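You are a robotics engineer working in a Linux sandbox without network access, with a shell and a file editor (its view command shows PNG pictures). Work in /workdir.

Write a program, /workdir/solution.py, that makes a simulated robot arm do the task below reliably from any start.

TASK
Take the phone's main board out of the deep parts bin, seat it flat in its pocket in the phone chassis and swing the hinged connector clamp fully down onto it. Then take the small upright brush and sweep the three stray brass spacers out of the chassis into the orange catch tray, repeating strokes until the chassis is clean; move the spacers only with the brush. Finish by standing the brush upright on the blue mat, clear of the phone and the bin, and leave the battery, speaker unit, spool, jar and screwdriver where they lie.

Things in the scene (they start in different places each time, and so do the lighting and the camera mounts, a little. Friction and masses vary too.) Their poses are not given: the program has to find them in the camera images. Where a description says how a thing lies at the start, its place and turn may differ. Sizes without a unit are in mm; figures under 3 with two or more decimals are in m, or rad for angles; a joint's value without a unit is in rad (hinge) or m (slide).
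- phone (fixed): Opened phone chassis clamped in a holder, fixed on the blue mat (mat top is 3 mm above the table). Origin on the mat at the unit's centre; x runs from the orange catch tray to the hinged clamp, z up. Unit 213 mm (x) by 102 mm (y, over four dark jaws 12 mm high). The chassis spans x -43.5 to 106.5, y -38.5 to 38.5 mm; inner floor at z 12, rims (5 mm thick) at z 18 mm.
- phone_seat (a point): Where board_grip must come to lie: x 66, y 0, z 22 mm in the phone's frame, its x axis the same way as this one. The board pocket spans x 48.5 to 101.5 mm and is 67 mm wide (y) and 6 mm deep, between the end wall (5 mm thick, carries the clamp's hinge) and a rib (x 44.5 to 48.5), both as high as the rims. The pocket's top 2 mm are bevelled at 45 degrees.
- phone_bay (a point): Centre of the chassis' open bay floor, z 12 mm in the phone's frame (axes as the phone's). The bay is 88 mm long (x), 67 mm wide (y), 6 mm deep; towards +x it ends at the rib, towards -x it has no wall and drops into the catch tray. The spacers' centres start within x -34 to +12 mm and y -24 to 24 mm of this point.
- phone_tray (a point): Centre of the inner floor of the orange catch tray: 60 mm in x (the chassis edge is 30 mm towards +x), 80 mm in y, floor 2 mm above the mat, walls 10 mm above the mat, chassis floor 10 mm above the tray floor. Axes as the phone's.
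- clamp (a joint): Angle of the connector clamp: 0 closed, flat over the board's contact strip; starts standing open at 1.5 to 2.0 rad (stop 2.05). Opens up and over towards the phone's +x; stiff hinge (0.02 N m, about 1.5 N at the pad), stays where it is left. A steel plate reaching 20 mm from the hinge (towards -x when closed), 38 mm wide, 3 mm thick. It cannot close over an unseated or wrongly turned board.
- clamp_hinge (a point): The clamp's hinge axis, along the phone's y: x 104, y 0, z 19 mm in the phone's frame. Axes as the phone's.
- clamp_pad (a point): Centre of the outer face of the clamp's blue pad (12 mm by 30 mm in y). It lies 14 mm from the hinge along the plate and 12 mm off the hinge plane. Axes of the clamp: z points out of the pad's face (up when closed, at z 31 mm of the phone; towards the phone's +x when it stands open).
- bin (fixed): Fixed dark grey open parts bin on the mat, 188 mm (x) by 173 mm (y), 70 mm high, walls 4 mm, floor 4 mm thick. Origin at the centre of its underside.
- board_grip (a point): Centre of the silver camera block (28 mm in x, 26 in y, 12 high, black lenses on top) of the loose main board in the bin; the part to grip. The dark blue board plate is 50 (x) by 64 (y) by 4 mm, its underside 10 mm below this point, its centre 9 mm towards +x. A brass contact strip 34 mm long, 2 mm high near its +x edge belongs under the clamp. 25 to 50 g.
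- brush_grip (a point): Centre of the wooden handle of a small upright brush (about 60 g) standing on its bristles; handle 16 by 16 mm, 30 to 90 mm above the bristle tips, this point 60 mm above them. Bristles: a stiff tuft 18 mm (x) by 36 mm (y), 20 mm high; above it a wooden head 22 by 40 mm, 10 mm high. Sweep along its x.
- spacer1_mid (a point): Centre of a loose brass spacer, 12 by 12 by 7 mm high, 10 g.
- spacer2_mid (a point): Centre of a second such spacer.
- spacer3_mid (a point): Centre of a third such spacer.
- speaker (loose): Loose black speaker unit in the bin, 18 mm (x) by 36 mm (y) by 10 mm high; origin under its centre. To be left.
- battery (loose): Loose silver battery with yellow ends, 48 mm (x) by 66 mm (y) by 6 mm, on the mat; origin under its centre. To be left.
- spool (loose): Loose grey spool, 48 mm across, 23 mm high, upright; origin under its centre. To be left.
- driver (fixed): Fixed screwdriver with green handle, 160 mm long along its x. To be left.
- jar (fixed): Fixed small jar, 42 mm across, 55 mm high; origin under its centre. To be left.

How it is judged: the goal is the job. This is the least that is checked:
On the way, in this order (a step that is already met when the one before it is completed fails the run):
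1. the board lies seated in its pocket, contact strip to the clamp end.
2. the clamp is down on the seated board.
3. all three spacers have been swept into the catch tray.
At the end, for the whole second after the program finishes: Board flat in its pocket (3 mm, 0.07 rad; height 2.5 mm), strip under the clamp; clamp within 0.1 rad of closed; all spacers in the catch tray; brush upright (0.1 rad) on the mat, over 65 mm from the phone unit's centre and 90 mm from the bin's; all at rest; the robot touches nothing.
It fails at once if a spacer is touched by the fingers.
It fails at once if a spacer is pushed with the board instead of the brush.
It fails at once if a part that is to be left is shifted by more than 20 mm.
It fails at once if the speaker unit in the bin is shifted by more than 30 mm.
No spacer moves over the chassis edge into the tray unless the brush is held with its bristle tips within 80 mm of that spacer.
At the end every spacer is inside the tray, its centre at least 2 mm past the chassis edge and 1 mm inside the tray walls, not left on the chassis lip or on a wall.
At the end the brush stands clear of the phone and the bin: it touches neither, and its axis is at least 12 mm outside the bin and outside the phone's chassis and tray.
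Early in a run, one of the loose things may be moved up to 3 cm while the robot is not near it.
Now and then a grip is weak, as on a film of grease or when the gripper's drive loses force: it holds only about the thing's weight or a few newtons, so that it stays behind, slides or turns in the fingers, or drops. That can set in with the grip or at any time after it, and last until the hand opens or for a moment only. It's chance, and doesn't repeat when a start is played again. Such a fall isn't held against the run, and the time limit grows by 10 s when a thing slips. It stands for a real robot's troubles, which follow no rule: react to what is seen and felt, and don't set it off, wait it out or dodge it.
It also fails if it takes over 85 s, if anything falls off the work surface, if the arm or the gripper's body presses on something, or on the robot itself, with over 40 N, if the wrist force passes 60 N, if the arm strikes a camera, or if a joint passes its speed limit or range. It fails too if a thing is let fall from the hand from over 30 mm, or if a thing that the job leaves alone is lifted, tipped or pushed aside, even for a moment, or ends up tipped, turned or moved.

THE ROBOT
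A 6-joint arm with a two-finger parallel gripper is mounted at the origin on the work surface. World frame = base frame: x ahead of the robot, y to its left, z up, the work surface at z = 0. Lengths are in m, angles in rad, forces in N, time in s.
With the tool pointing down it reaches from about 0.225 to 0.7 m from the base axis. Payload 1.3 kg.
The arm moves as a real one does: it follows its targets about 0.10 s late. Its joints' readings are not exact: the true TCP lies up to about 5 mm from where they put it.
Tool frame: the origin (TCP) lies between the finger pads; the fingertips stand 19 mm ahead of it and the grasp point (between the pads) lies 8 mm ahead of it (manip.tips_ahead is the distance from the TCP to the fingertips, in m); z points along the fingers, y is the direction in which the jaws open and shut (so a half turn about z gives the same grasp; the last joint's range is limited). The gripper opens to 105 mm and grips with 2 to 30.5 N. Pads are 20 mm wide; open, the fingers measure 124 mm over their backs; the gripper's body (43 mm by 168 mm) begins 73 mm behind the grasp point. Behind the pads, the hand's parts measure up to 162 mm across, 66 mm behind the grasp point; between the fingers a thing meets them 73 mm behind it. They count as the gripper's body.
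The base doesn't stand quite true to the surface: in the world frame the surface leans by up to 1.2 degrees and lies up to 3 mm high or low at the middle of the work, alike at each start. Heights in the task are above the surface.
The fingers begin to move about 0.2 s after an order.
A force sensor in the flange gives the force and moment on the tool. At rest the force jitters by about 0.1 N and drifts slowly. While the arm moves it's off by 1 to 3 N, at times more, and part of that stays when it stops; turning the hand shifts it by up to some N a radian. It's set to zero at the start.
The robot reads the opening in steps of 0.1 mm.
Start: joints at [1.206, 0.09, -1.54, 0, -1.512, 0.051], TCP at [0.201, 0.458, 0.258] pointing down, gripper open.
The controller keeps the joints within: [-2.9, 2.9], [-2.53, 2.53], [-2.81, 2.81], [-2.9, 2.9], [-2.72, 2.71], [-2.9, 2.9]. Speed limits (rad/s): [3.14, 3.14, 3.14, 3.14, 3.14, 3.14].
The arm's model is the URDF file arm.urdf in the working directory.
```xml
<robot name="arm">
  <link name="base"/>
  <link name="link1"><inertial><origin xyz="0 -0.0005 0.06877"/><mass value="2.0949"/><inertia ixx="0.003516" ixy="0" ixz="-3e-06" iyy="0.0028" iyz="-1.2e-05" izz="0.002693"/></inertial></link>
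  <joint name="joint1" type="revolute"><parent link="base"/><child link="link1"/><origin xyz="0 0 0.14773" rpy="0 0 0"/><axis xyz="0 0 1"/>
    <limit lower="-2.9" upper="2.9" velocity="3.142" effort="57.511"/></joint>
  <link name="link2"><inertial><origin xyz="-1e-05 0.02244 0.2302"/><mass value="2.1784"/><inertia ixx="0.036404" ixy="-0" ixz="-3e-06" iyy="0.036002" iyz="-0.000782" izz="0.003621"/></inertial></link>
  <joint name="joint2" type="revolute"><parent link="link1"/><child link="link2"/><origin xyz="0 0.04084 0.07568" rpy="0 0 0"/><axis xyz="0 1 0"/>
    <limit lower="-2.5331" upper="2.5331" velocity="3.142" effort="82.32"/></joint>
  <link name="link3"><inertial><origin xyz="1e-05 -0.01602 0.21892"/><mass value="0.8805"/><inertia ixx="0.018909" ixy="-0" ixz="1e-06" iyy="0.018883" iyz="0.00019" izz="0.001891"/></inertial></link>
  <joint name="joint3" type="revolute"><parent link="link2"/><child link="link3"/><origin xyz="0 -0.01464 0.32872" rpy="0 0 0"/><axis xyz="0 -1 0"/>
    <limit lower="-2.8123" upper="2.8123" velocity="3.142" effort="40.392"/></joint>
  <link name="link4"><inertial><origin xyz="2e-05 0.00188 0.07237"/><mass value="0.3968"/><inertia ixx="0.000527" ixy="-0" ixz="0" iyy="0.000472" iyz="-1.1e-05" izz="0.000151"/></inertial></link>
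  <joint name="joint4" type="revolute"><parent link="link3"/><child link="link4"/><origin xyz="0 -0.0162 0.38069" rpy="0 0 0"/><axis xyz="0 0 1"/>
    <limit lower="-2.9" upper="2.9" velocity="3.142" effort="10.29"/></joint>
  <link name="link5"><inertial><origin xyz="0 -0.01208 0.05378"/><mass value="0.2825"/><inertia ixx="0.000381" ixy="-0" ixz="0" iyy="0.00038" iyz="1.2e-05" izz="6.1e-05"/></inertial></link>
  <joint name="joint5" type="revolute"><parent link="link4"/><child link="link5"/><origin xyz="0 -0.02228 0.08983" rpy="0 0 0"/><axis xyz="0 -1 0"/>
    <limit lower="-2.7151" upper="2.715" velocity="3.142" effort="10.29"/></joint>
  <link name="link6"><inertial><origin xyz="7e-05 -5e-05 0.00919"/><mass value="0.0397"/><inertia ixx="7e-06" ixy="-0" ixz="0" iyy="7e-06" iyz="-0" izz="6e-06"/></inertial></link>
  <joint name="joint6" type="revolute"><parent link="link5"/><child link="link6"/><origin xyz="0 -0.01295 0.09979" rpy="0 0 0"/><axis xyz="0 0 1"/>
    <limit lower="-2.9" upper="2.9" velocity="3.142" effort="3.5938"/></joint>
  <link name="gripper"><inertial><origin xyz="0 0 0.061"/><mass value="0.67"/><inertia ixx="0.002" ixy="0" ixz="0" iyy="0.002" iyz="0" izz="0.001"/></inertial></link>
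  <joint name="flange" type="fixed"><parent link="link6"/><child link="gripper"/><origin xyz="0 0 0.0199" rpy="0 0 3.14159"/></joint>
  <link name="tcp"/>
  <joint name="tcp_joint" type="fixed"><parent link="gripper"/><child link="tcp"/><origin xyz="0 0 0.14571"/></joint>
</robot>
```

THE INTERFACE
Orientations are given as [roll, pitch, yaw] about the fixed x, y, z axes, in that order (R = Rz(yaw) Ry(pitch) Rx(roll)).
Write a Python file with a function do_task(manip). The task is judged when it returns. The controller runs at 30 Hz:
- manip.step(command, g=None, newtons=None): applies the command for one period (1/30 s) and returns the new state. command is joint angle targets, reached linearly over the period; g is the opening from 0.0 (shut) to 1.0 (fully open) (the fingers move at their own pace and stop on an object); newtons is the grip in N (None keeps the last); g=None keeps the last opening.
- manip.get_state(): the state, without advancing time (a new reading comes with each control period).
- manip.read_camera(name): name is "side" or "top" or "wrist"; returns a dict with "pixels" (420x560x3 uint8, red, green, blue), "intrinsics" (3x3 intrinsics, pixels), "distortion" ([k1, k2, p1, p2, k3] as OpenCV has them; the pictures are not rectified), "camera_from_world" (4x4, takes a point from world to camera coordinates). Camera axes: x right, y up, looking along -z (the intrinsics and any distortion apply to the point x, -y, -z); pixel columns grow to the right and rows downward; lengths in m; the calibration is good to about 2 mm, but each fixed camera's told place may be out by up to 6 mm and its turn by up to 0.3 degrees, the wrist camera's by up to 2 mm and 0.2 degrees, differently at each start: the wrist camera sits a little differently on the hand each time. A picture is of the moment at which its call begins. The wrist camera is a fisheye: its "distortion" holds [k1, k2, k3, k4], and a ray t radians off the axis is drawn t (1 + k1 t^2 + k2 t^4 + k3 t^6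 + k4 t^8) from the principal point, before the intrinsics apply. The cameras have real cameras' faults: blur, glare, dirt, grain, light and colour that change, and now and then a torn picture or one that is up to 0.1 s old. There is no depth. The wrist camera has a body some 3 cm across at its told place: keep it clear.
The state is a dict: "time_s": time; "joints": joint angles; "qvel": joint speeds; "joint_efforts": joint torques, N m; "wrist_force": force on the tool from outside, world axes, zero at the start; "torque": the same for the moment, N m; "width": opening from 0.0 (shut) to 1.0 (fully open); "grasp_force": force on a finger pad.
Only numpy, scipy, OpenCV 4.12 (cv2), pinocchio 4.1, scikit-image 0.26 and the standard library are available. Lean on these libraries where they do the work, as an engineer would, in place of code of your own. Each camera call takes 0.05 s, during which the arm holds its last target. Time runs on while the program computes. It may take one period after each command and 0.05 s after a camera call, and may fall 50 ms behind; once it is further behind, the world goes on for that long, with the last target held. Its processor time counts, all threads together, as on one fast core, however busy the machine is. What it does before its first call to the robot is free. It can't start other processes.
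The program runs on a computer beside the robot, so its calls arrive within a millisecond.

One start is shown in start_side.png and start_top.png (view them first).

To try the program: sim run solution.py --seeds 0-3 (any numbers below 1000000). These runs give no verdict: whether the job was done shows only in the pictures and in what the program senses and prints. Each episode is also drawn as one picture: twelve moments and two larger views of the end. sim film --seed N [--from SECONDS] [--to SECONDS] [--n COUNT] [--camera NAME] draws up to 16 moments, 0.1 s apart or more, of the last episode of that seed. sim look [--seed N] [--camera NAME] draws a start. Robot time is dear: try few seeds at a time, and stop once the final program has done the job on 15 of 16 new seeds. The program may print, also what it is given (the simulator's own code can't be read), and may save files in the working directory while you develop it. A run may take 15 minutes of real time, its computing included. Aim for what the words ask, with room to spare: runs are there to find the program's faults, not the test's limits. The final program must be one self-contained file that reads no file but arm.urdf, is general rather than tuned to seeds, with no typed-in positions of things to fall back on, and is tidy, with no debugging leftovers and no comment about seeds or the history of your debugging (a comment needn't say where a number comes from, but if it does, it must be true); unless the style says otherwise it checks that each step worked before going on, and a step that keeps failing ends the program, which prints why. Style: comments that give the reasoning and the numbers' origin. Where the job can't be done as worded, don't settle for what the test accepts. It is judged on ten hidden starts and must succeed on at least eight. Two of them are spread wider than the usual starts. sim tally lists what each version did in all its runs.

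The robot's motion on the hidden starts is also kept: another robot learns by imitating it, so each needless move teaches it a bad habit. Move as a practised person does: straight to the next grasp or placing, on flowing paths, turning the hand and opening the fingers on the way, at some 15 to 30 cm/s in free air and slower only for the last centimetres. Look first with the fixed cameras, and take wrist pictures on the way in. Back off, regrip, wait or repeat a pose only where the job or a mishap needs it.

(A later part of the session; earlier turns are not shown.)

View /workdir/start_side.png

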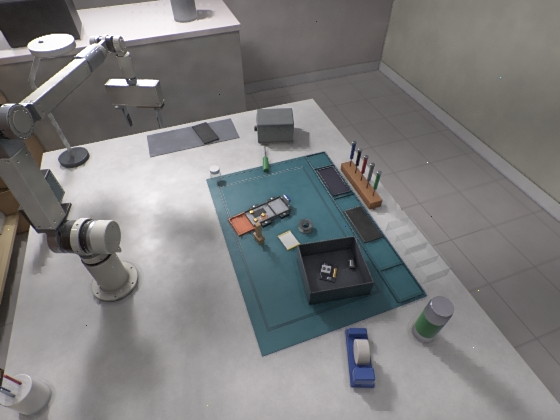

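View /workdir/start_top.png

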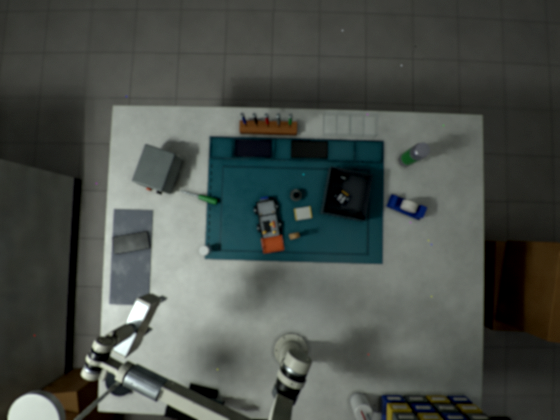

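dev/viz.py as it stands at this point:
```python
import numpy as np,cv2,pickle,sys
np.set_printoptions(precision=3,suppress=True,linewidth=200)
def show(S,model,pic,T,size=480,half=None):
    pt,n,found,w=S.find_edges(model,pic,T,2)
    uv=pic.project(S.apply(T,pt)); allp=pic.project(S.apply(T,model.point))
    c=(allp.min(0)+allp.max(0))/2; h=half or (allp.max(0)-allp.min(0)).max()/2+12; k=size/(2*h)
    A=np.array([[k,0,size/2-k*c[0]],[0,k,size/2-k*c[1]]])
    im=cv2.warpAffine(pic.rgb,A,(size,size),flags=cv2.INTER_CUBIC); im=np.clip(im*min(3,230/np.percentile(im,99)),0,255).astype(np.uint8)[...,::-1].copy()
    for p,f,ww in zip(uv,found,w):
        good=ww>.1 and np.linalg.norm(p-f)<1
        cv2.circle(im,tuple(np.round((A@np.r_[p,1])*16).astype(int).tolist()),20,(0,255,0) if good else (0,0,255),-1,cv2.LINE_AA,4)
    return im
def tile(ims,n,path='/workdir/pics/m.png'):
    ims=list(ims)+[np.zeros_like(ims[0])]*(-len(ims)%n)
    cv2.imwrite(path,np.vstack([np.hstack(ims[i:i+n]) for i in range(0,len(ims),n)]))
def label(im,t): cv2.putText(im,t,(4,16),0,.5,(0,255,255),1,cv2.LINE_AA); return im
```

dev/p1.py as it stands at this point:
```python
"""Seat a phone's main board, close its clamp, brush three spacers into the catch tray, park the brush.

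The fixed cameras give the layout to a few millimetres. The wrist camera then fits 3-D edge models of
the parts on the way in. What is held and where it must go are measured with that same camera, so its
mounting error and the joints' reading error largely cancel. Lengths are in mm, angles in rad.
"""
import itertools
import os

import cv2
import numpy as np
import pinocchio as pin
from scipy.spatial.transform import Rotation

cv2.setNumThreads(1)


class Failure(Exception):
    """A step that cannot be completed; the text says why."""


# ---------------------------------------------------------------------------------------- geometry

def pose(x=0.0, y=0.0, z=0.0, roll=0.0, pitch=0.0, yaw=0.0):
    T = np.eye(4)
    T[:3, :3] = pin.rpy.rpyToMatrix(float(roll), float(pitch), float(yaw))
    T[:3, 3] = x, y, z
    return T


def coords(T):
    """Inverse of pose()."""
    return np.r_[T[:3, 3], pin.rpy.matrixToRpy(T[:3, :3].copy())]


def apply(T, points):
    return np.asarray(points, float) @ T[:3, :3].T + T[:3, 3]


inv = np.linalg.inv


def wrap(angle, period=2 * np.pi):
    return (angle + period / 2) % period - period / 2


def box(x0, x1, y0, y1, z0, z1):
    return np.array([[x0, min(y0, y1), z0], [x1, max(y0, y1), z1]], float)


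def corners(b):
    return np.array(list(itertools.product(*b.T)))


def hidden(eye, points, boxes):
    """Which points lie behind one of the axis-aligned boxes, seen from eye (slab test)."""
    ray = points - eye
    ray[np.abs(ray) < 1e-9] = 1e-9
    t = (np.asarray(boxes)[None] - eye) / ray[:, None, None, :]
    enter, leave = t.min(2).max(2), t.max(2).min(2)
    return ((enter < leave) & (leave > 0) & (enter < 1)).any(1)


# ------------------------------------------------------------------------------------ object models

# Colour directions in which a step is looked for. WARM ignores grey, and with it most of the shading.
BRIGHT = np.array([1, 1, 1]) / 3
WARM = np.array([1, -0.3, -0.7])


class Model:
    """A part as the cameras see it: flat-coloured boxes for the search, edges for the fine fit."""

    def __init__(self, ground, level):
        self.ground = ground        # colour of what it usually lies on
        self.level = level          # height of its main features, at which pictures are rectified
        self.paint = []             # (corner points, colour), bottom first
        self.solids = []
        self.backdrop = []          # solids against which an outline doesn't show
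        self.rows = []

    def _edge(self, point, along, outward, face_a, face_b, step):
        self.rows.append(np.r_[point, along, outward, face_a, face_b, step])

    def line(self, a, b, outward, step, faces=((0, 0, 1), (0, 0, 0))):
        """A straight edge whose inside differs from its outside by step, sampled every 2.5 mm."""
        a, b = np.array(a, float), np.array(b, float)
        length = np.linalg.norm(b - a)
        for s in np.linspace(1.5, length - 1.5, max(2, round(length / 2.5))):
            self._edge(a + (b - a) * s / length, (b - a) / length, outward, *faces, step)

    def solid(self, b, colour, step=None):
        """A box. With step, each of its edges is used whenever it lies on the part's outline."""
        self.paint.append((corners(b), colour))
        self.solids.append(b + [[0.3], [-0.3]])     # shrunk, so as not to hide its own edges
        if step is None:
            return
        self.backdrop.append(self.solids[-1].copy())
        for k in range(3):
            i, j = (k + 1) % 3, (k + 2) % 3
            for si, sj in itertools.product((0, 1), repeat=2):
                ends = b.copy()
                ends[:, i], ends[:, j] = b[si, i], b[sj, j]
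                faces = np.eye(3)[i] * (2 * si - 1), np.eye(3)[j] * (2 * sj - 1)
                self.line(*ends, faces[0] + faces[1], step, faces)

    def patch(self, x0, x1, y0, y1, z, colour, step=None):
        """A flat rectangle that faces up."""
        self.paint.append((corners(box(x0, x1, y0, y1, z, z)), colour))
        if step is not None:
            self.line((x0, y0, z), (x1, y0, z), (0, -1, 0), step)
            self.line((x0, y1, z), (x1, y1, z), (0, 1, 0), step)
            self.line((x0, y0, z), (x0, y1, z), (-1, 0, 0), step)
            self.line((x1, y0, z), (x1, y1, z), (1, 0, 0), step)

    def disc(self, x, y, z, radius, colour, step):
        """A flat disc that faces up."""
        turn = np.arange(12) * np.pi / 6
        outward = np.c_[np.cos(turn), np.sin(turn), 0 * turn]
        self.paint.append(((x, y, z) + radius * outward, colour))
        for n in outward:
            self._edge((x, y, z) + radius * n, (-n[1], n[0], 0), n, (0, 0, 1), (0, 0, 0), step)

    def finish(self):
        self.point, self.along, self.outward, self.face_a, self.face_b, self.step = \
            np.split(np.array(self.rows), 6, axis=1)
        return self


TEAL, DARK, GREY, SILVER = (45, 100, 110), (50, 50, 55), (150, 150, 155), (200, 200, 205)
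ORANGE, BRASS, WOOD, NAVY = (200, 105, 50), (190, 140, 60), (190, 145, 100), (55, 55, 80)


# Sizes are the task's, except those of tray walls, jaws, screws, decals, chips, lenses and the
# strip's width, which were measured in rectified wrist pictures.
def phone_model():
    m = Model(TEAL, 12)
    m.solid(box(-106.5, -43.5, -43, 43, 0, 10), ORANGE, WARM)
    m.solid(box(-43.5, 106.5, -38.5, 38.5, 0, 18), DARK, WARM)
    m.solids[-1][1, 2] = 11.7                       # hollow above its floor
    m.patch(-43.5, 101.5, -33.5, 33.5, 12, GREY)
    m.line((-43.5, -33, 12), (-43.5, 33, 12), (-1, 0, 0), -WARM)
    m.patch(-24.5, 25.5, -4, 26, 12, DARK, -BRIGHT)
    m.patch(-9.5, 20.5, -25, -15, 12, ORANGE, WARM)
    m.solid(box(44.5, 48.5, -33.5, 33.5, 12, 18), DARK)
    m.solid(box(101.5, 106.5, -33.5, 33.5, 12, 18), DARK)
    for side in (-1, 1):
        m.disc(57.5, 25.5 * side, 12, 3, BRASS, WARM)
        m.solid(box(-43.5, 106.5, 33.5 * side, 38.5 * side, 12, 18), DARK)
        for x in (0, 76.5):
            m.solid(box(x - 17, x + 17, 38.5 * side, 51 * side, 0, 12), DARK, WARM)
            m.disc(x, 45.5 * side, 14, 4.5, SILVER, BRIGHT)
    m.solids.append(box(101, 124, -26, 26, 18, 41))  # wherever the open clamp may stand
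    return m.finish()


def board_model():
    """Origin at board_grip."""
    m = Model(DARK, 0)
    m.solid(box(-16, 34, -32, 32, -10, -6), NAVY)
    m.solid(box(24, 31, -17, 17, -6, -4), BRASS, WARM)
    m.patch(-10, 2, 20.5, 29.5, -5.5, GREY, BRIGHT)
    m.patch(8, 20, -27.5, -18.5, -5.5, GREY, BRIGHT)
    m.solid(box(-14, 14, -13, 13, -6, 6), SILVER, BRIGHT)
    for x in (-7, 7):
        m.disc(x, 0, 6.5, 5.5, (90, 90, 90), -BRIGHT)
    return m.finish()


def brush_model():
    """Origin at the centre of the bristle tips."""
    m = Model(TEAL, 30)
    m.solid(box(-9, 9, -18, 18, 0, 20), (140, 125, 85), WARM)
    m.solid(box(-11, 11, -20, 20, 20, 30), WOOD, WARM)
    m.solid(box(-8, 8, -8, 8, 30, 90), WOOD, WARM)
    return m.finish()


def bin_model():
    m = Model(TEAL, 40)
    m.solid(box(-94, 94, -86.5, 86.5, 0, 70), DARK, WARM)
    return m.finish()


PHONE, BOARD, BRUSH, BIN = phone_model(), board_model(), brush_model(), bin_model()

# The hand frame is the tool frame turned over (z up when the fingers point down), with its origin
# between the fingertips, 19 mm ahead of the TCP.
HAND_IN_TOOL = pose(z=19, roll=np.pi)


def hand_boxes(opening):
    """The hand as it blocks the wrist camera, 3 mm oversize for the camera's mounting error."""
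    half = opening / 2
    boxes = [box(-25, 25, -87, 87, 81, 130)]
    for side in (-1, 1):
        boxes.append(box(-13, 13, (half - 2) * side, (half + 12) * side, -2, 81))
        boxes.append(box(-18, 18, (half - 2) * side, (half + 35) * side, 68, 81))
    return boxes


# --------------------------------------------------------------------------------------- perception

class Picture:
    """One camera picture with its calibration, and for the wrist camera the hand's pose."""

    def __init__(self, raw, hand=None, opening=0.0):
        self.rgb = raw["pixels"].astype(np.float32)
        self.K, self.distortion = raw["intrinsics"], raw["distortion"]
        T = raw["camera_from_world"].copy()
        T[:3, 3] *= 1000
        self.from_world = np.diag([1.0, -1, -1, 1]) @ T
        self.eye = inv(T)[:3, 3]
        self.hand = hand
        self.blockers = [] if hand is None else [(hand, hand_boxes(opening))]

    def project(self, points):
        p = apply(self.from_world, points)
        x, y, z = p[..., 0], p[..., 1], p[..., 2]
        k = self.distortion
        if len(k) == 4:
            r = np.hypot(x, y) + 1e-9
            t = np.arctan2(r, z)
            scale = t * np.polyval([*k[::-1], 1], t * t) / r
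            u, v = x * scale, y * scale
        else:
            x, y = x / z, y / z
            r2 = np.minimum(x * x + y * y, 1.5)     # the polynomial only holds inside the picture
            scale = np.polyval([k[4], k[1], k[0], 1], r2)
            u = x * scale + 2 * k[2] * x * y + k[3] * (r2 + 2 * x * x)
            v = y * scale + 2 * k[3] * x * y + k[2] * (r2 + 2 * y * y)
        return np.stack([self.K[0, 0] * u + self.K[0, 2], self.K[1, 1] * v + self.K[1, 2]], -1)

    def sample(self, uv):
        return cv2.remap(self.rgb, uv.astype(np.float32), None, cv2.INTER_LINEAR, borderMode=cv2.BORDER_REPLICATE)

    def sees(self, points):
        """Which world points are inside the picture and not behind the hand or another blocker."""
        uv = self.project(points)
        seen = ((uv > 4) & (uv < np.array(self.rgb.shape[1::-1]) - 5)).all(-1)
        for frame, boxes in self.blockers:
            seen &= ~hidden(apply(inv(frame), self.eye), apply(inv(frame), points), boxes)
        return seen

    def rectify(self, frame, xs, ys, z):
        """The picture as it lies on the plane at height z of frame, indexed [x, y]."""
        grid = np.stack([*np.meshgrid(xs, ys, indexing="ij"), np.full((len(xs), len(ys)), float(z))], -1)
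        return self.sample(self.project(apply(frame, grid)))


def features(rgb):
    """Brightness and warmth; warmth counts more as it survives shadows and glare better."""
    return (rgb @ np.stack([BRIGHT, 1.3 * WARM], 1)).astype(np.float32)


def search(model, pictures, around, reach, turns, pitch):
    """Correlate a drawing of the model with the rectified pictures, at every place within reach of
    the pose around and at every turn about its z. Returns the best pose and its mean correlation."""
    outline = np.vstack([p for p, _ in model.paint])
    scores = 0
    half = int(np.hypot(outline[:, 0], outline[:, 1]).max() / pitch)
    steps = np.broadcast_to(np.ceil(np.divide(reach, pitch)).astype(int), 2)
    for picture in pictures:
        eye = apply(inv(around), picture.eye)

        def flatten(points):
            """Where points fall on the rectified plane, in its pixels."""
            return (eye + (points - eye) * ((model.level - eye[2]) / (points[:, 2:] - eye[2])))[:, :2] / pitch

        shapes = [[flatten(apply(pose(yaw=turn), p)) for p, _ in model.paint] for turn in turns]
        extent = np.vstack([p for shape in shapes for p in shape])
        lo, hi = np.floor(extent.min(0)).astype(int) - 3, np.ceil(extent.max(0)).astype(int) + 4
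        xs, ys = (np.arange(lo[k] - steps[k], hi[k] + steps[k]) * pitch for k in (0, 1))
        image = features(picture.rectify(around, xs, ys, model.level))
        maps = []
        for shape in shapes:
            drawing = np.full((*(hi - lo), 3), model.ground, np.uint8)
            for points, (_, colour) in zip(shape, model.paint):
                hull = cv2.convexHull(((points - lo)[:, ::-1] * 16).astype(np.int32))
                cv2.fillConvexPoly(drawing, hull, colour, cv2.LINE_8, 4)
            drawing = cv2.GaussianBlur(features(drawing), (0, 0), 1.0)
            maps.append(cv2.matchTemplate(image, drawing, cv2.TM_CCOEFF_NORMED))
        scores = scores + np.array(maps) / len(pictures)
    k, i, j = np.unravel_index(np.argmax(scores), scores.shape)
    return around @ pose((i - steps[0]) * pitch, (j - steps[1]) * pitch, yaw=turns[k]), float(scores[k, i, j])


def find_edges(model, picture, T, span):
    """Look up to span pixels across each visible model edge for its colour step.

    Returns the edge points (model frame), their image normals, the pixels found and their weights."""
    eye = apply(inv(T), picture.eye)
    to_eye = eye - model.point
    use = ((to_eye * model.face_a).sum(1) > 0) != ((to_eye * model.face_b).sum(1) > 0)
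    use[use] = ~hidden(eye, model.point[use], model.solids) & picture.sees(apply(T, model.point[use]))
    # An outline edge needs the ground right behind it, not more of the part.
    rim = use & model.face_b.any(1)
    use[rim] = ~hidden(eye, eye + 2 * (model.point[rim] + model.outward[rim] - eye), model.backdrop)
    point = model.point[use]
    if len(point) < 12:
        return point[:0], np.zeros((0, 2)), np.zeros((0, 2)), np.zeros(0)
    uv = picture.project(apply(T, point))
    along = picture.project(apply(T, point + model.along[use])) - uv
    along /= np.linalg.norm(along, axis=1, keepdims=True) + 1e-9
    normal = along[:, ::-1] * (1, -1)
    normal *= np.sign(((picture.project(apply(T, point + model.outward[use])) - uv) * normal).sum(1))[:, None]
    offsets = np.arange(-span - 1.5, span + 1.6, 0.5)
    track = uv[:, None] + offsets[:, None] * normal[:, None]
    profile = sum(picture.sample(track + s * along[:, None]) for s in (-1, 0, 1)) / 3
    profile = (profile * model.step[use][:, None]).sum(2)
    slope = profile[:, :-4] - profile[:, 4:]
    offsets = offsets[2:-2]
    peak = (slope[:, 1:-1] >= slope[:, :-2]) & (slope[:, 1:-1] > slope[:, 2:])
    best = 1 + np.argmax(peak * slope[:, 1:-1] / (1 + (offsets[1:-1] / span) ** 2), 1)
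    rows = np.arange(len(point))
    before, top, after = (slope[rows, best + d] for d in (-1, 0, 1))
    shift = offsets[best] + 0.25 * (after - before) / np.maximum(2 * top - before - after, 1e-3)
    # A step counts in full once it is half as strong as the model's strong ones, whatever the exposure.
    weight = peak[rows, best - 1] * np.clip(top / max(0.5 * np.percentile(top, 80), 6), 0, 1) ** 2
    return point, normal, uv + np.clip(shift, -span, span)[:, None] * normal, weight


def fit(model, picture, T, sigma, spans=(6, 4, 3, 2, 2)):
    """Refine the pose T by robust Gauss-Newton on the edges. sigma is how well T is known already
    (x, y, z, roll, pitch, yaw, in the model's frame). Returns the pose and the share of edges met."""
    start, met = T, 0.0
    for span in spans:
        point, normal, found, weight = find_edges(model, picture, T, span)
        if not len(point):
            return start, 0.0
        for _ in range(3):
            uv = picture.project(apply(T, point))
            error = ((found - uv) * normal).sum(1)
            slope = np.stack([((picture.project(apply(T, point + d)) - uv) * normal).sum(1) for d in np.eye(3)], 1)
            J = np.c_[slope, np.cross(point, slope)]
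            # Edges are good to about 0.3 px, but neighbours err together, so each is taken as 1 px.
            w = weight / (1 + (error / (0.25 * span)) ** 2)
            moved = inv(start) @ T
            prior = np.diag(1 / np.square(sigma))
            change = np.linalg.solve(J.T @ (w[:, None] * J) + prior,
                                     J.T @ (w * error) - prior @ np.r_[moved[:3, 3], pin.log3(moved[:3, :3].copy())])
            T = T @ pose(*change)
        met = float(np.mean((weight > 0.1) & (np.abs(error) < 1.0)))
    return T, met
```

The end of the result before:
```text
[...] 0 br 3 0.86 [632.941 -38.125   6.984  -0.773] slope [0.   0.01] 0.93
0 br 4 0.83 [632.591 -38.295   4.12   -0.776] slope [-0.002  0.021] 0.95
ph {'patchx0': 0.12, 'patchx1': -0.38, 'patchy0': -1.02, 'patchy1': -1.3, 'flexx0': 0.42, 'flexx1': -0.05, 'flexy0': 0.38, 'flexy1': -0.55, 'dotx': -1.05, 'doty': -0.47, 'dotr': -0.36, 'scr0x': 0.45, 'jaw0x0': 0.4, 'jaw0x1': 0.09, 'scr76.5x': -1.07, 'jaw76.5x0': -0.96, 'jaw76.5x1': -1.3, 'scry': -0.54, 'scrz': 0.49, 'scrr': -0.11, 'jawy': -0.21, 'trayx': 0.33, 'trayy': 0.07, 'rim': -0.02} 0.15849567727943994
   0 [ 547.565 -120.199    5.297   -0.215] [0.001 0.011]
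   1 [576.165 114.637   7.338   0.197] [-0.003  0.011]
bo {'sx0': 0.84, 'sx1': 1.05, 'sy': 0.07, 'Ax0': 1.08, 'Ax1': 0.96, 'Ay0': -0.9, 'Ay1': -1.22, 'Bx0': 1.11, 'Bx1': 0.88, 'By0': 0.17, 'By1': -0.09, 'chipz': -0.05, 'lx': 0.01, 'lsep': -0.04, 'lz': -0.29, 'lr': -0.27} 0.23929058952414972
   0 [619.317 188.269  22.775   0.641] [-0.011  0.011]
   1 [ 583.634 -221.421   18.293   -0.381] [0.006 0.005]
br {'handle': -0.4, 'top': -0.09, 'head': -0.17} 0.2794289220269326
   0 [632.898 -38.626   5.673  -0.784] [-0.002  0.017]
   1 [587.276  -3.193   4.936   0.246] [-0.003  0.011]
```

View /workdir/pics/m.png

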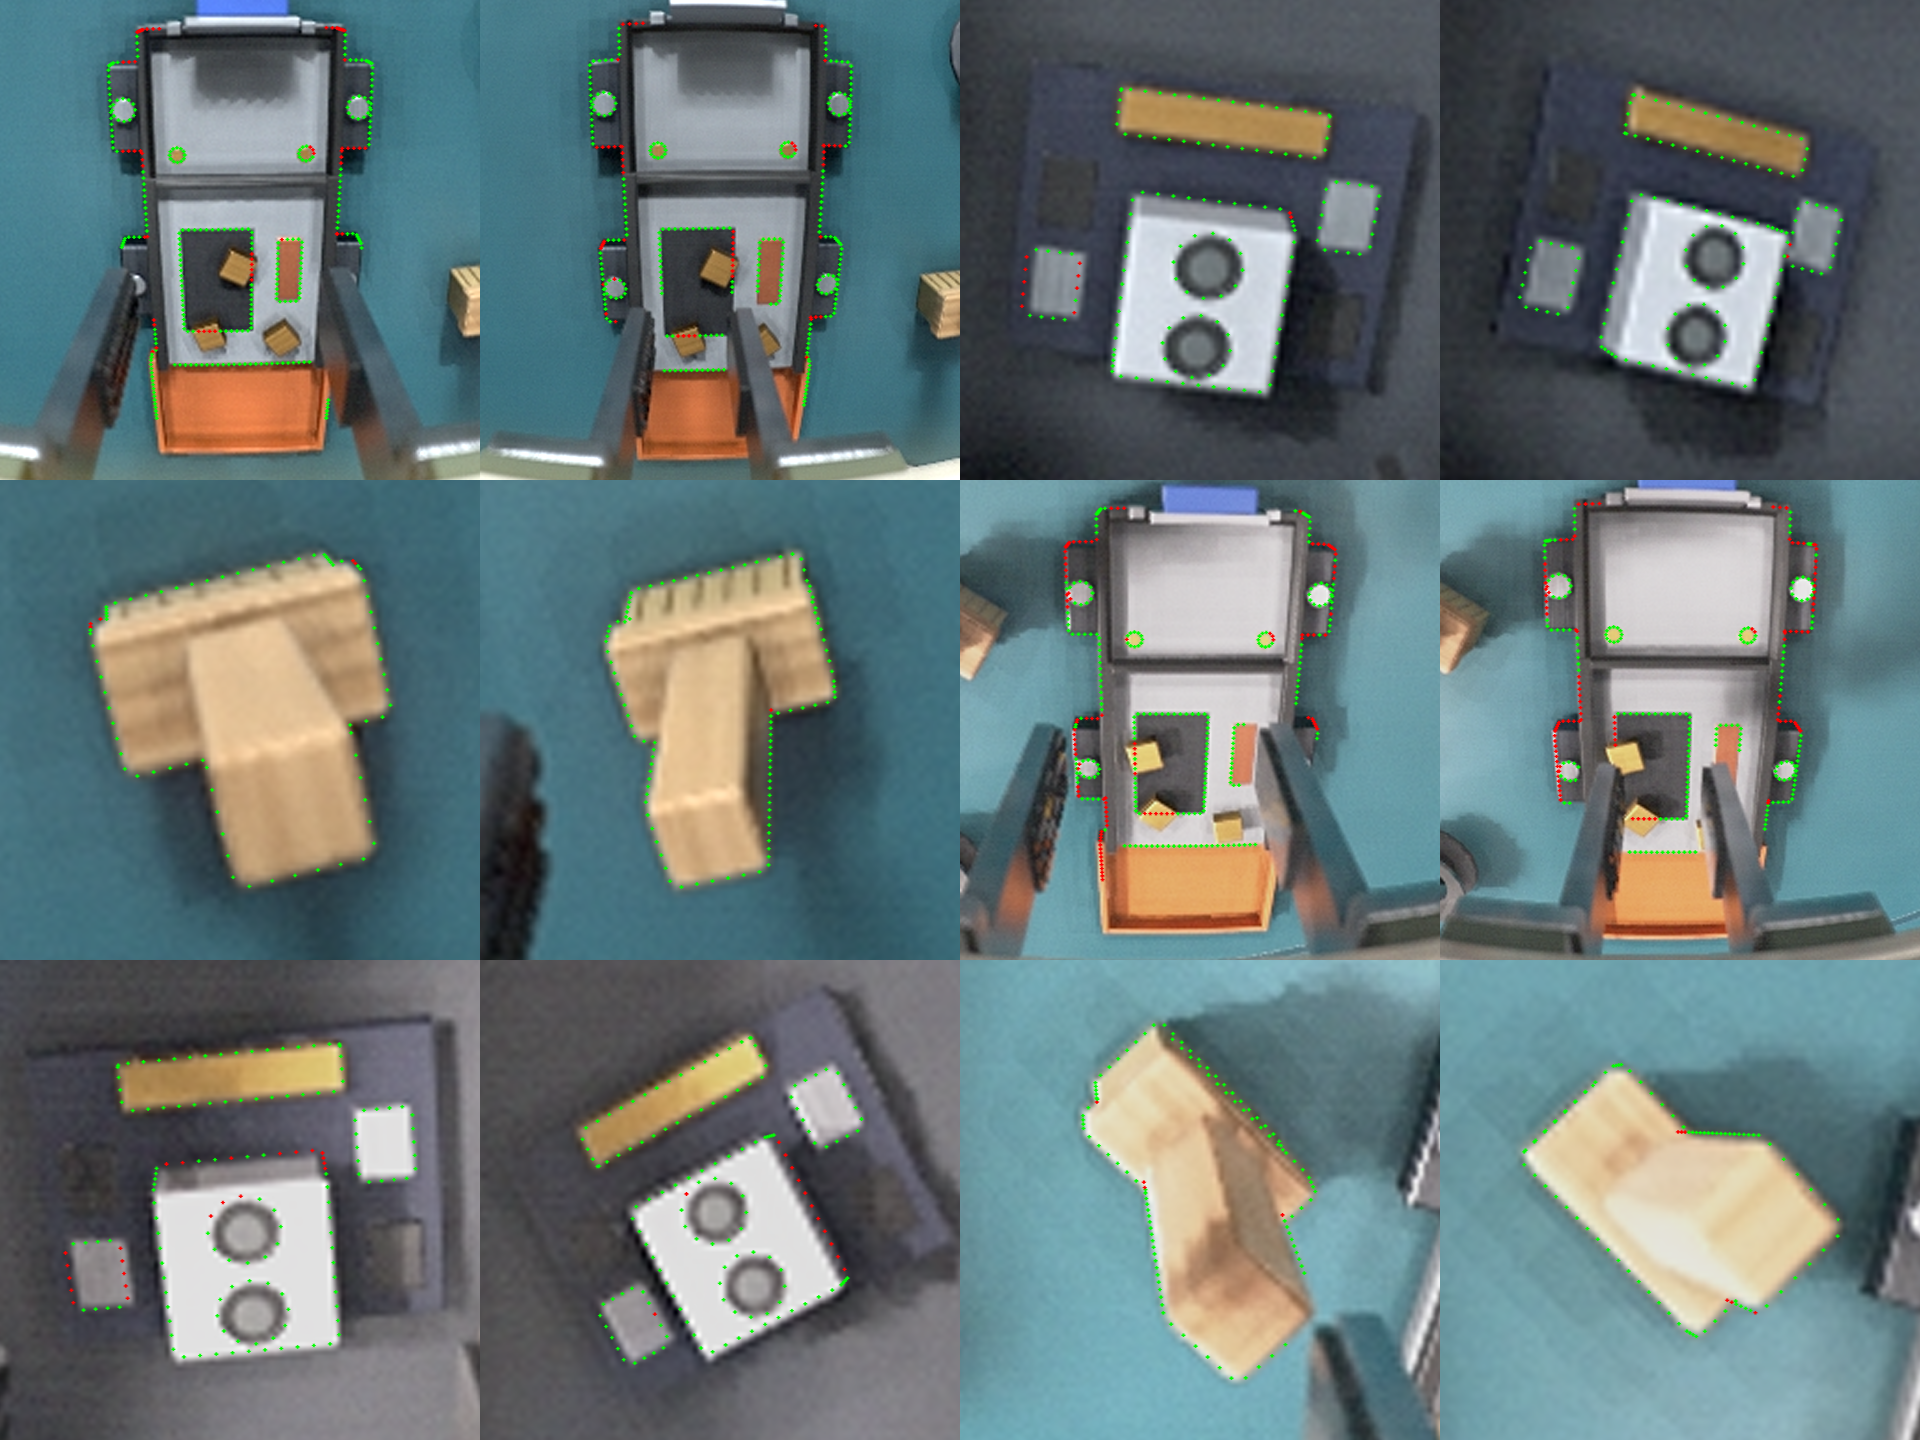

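```bash
cd /workdir; rm data/snap*; cat > dev/snap.py <<'E'
import pickle, time
def do_task(manip):
    d={n:manip.read_camera(n) for n in ['top','side','wrist']}; d['state']=manip.get_state()
    t=time.time_ns(); print('TAG',t); pickle.dump(d,open('/workdir/data/tmp_%d.pkl'%t,'wb'))
E
cat > dev/run.sh <<'E'
#!/bin/bash
# usage: run.sh program seeds prefix
sim run $1 --seeds $2 > /tmp/out.txt
awk '/^seed [0-9]+:/{s=$2; sub(":","",s)} /TAG/{print s,$2}' /tmp/out.txt | while read s t; do mv data/tmp_$t.pkl data/$3_$s.pkl; done
grep -v -e TAG -e "drawn, pic" /tmp/out.txt
E
chmod +x dev/run.sh; dev/run.sh dev/snap.py 0-23 snap | tail -3; ls data
python3 - <<'E'
s=open('/workdir/dev/p1.py').read()
for a,b in [("m.patch(-24.5, 25.5, -4, 26,","m.patch(-24.4, 25.2, -5, 24.8,"),("m.patch(-9.5, 20.5, -25, -15,","m.patch(-9.2, 20.4, -24.7, -15.4,"),("m.disc(57.5, 25.5 * side, 12, 3,","m.disc(56.5, 25 * side, 12, 2.7,"),("(0, 76.5)","(0.5, 75.5)"),("45.5 * side, 14, 4.5","45 * side, 14.5, 4.4"),
("box(24, 31, -17","box(25, 32, -17"),("m.patch(-10, 2, 20.5, 29.5,","m.patch(-9, 3, 19.5, 28.4,"),("m.patch(8, 20, -27.5, -18.5,","m.patch(9, 21, -27.4, -18.5,"),("0, 6.5, 5.5,","0, 6.2, 5.25,"),("box(-8, 8, -8, 8, 30, 90), WOOD, WARM)","box(-7.7, 7.7, -7.7, 7.7, 30, 90), WOOD, WARM)   # its rounded edges make it look slimmer")]:
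    assert a in s,a; s=s.replace(a,b)
s=s.replace("    half = int(np.hypot(outline[:, 0], outline[:, 1]).max() / pitch)\n","").replace("    outline = np.vstack([p for p, _ in model.paint])\n","")
s=s.replace('''            maps.append(cv2.matchTemplate(image, drawing, cv2.TM_CCOEFF_NORMED))
''','''            match = cv2.matchTemplate(image, drawing, cv2.TM_CCOEFF_NORMED)
            if len(pictures) > 1:                   # two fixed cameras may disagree by some 10 mm
                match = 0.8 * cv2.dilate(match, np.ones((3, 3))) + 0.2 * match
            maps.append(match)
''')
s+='''

# The mat in the robot's frame. The base leans alike at each start; height and lean (0.6 degrees
# about x) were measured with the wrist camera.
MAT = pose(z=6, roll=0.0105)


def on_mat(x, y, yaw=0.0, lift=0.0):
    return MAT @ pose(x, y, lift, yaw=yaw)


def turns(half_range, step):
    count = round(half_range / step)
    return np.arange(-count, count + 1) * step


def flat_distance(T, half_x, half_y, points):
    """Distance of world points from the rectangle around T, seen from above."""
    local = apply(inv(T), points)[..., :2]
    return np.linalg.norm(np.maximum(np.abs(local) - (half_x, half_y), 0), axis=-1)


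# Where the fixed cameras look: the part of the bench ahead of the robot that it can reach.
BENCH, BENCH_REACH = on_mat(520, 0), (220, 380)


def find_brush(top, side, phone, parts_bin):
    """Try the warmest spots outside the phone and the bin; the best match in both cameras wins."""
    xs, ys = (np.arange(-r, r, 4.0) for r in BENCH_REACH)
    warmth = cv2.GaussianBlur(top.rectify(BENCH, xs, ys, BRUSH.level) @ WARM, (0, 0), 2)
    grid = apply(BENCH, np.stack([*np.meshgrid(xs, ys, indexing="ij"), 0 * warmth], -1))
    contrast = warmth - cv2.GaussianBlur(warmth, (0, 0), 8)
    contrast[(flat_distance(phone, 107, 43, grid) < 15) | (flat_distance(parts_bin, 94, 86.5, grid) < 5)] = 0
    matches = []
    for _ in range(4):
        spot = grid[np.unravel_index(np.argmax(contrast), contrast.shape)]
        contrast[np.linalg.norm(grid - spot, axis=-1) < 45] = 0
        matches.append(search(BRUSH, [top, side], on_mat(*spot[:2]), 15, np.arange(-4, 4) * np.pi / 8, 3))
    return max(matches, key=lambda match: match[1])


def find_layout(top, side):
    """Rough poses of phone, bin, board and brush, each with its match score."""
    both = [top, side]
    phone, _ = search(PHONE, [top], BENCH, BENCH_REACH, turns(1.2, 0.15), 6)
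    phone = search(PHONE, both, phone, 15, turns(0.12, 0.04), 3)
    parts_bin, _ = search(BIN, [top], BENCH, BENCH_REACH, turns(0.7, 0.2), 8)
    parts_bin = search(BIN, both, parts_bin, 30, turns(0.2, 0.067), 5)
    # The bin's wall can hide the board from the side camera.
    board = search(BOARD, [top], parts_bin[0] @ pose(z=14), 70, np.arange(-12, 12) * np.pi / 12, 3)
    return phone, parts_bin, board, find_brush(top, side, phone[0], parts_bin[0])
'''
open('/workdir/dev/p1.py','w').write(s)
E
cat > dev/lay.py <<'E'
import sys,time; sys.path.insert(0,'dev')
from viz import *; import p1 as S
ims=[]
for s in range(24):
    D=pickle.load(open(f'data/snap_{s}.pkl','rb')); top,side=S.Picture(D['top']),S.Picture(D['side'])
    t=time.process_time(); L=S.find_layout(top,side); t=time.process_time()-t
    print(s,round(t,2),*[f'{np.round(S.coords(T)[[0,1,5]],2)} {sc:.2f} |' for T,sc in L])
    xs,ys=np.arange(280,-220,-1.8),np.arange(400,-400,-1.8); pic=top
    im=pic.rectify(S.BENCH,xs,ys,15); im=np.clip(im*150/np.percentile(im,80),0,255).astype(np.uint8)[...,::-1].copy()
    for (T,sc),b in zip(L,[(-106,106,-40,40),(-94,94,-86,86),(-16,34,-32,32),(-11,11,-20,20)]):
        P=S.apply(S.inv(S.BENCH)@T,[(b[0],b[2],0),(b[1],b[2],0),(b[1]+6,0,0),(b[1],b[3],0),(b[0],b[3],0)])
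        cv2.polylines(im,[np.c_[(400-P[:,1])/1.8,(280-P[:,0])/1.8].astype(np.int32)],True,(0,255,0))
    ims.append(label(im,str(s)))
tile(ims,4)
E
OMP_NUM_THREADS=1 python3 dev/lay.py
```

View /workdir/pics/m.png

```text
  peaks (forces smoothed over 0.04 s; joint_speed as a share of its limit): {'wrist_N': 0.02, 'joint_speed': 0.0}
  printed:
24 run
snap_0.pkl
snap_1.pkl
snap_10.pkl
snap_11.pkl
snap_12.pkl
snap_13.pkl
snap_14.pkl
snap_15.pkl
snap_16.pkl
snap_17.pkl
snap_18.pkl
snap_19.pkl
snap_2.pkl
snap_20.pkl
snap_21.pkl
snap_22.pkl
snap_23.pkl
snap_3.pkl
snap_4.pkl
snap_5.pkl
snap_6.pkl
snap_7.pkl
snap_8.pkl
snap_9.pkl
survey_0.pkl
survey_1.pkl
surveyx_0.pkl
surveyx_1.pkl
0 0.13 [ 548.02 -116.24   -0.22] 0.91 | [632.99 179.09   0.13] 0.59 | [622.08 192.62   0.66] 0.68 | [630.   -16.    -0.79] 0.87 |
1 0.13 [571.55 120.53   0.22] 0.86 | [ 616.81 -230.87   -0.2 ] 0.56 | [ 580.97 -211.51   -0.2 ] 0.80 | [563.  13.   0.] 0.65 |
2 0.13 [ 546.59 -164.51   -0.19] 0.92 | [639.01 163.09  -0.13] 0.62 | [616.01 172.07  -0.13] 0.84 | [479.    60.99   0.39] 0.71 |
3 0.13 [553.   158.99   0.  ] 0.78 | [ 500.37 -107.68    0.2 ] 0.43 | [ 449.19 -112.02   -0.06] 0.70 | [575.    25.     0.39] 0.70 |
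4 0.13 [ 543.1  -191.92   -0.19] 0.92 | [518.   143.99  -0.07] 0.51 | [492.47 166.6   -0.07] 0.71 | [604.     0.     0.79] 0.72 |
5 0.13 [547.48 183.4   -0.11] 0.88 | [ 567.01 -244.89   -0.2 ] 0.58 | [ 559.38 -237.37   -0.2 ] 0.78 | [488.    47.99   0.  ] 0.74 |
6 0.13 [ 563.34 -105.1    -0.07] 0.93 | [513.   170.99  -0.07] 0.62 | [468.1  173.86  -0.85] 0.84 | [604.    23.    -0.39] 0.84 |
7 0.13 [562.52 219.85  -0.11] 0.85 | [ 528.92 -221.57   -0.2 ] 0.60 | [ 497.14 -227.55   -0.46] 0.79 | [497.   -81.99  -1.18] 0.75 |
8 0.13 [ 583.93 -180.37    0.11] 0.91 | [615.01 115.09  -0.13] 0.61 | [582.7  122.3   -0.66] 0.77 | [425.   -23.    -0.79] 0.78 |
9 0.13 [490.13 220.19   0.11] 0.82 | [ 603.1  -128.99    0.2 ] 0.60 | [ 580.13 -121.54   -0.59] 0.78 | [490.    64.99   0.  ] 0.67 |
10 0.13 [ 523.03 -245.54   -0.15] 0.92 | [539.1  127.     0.13] 0.59 | [523.04 133.78   0.39] 0.76 | [665.    14.     0.79] 0.75 |
11 0.13 [ 528.52 -279.4    -0.19] 0.90 | [493.89 147.9   -0.27] 0.50 | [461.27 153.56  -0.01] 0.83 | [585.   -93.99  -0.79] 0.76 |
12 0.13 [517.55 250.3   -0.15] 0.91 | [ 528.   -111.99    0.07] 0.66 | [ 522.42 -118.53   -0.46] 0.88 | [654.    71.99   0.39] 0.72 |
13 0.13 [550.07 186.89  -0.11] 0.82 | [ 565.09 -149.2    -0.27] 0.63 | [ 560.88 -141.97   -0.79] 0.82 | [429.   -24.     0.79] 0.82 |
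14 0.13 [565.93 131.61   0.15] 0.80 | [ 621.89 -187.9     0.13] 0.59 | [ 600.87 -166.64    0.39] 0.77 | [439.    33.     0.79] 0.60 |
15 0.13 [ 531.1  -251.92   -0.19] 0.91 | [535.01 115.09  -0.27] 0.59 | [529.49 128.89  -0.27] 0.79 | [497.   -71.99  -1.18] 0.82 |
16 0.14 [508.9  215.92  -0.07] 0.91 | [ 619.91 -162.1     0.2 ] 0.56 | [ 605.21 -165.22   -0.32] 0.88 | [697.     8.     0.39] 0.57 |
17 0.14 [ 526.   -158.99   -0.08] 0.92 | [507.29 195.21   0.07] 0.56 | [458.99 197.88  -0.46] 0.82 | [636.  38.   0.] 0.85 |
18 0.13 [542.7  244.09  -0.18] 0.85 | [ 511.71 -217.67   -0.2 ] 0.60 | [ 473.46 -225.41    0.59] 0.78 | [628.    58.99   0.  ] 0.48 |
19 0.13 [566.66 189.09  -0.23] 0.75 | [ 552.   -183.99   -0.07] 0.70 | [ 538.84 -156.19   -0.07] 0.75 | [465.    40.    -0.79] 0.54 |
20 0.13 [511.   140.99   0.  ] 0.78 | [ 507.41 -183.06    0.07] 0.63 | [ 470.69 -173.61   -0.2 ] 0.76 | [657.    28.    -0.39] 0.76 |
21 0.13 [ 524.72 -133.99   -0.23] 0.88 | [589.21 109.08  -0.27] 0.56 | [570.26 107.9    0.52] 0.84 | [456.   -18.     0.39] 0.69 |
22 0.14 [553.   185.99   0.04] 0.86 | [ 545.45 -117.34    0.4 ] 0.72 | [ 514.31 -120.88    0.4 ] 0.83 | [693.    67.99  -0.79] 0.89 |
23 0.13 [ 489.62 -218.06   -0.19] 0.93 | [483.   209.99  -0.07] 0.43 | [447.68 221.23  -0.59] 0.77 | [581.     4.     0.39] 0.84 |
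```

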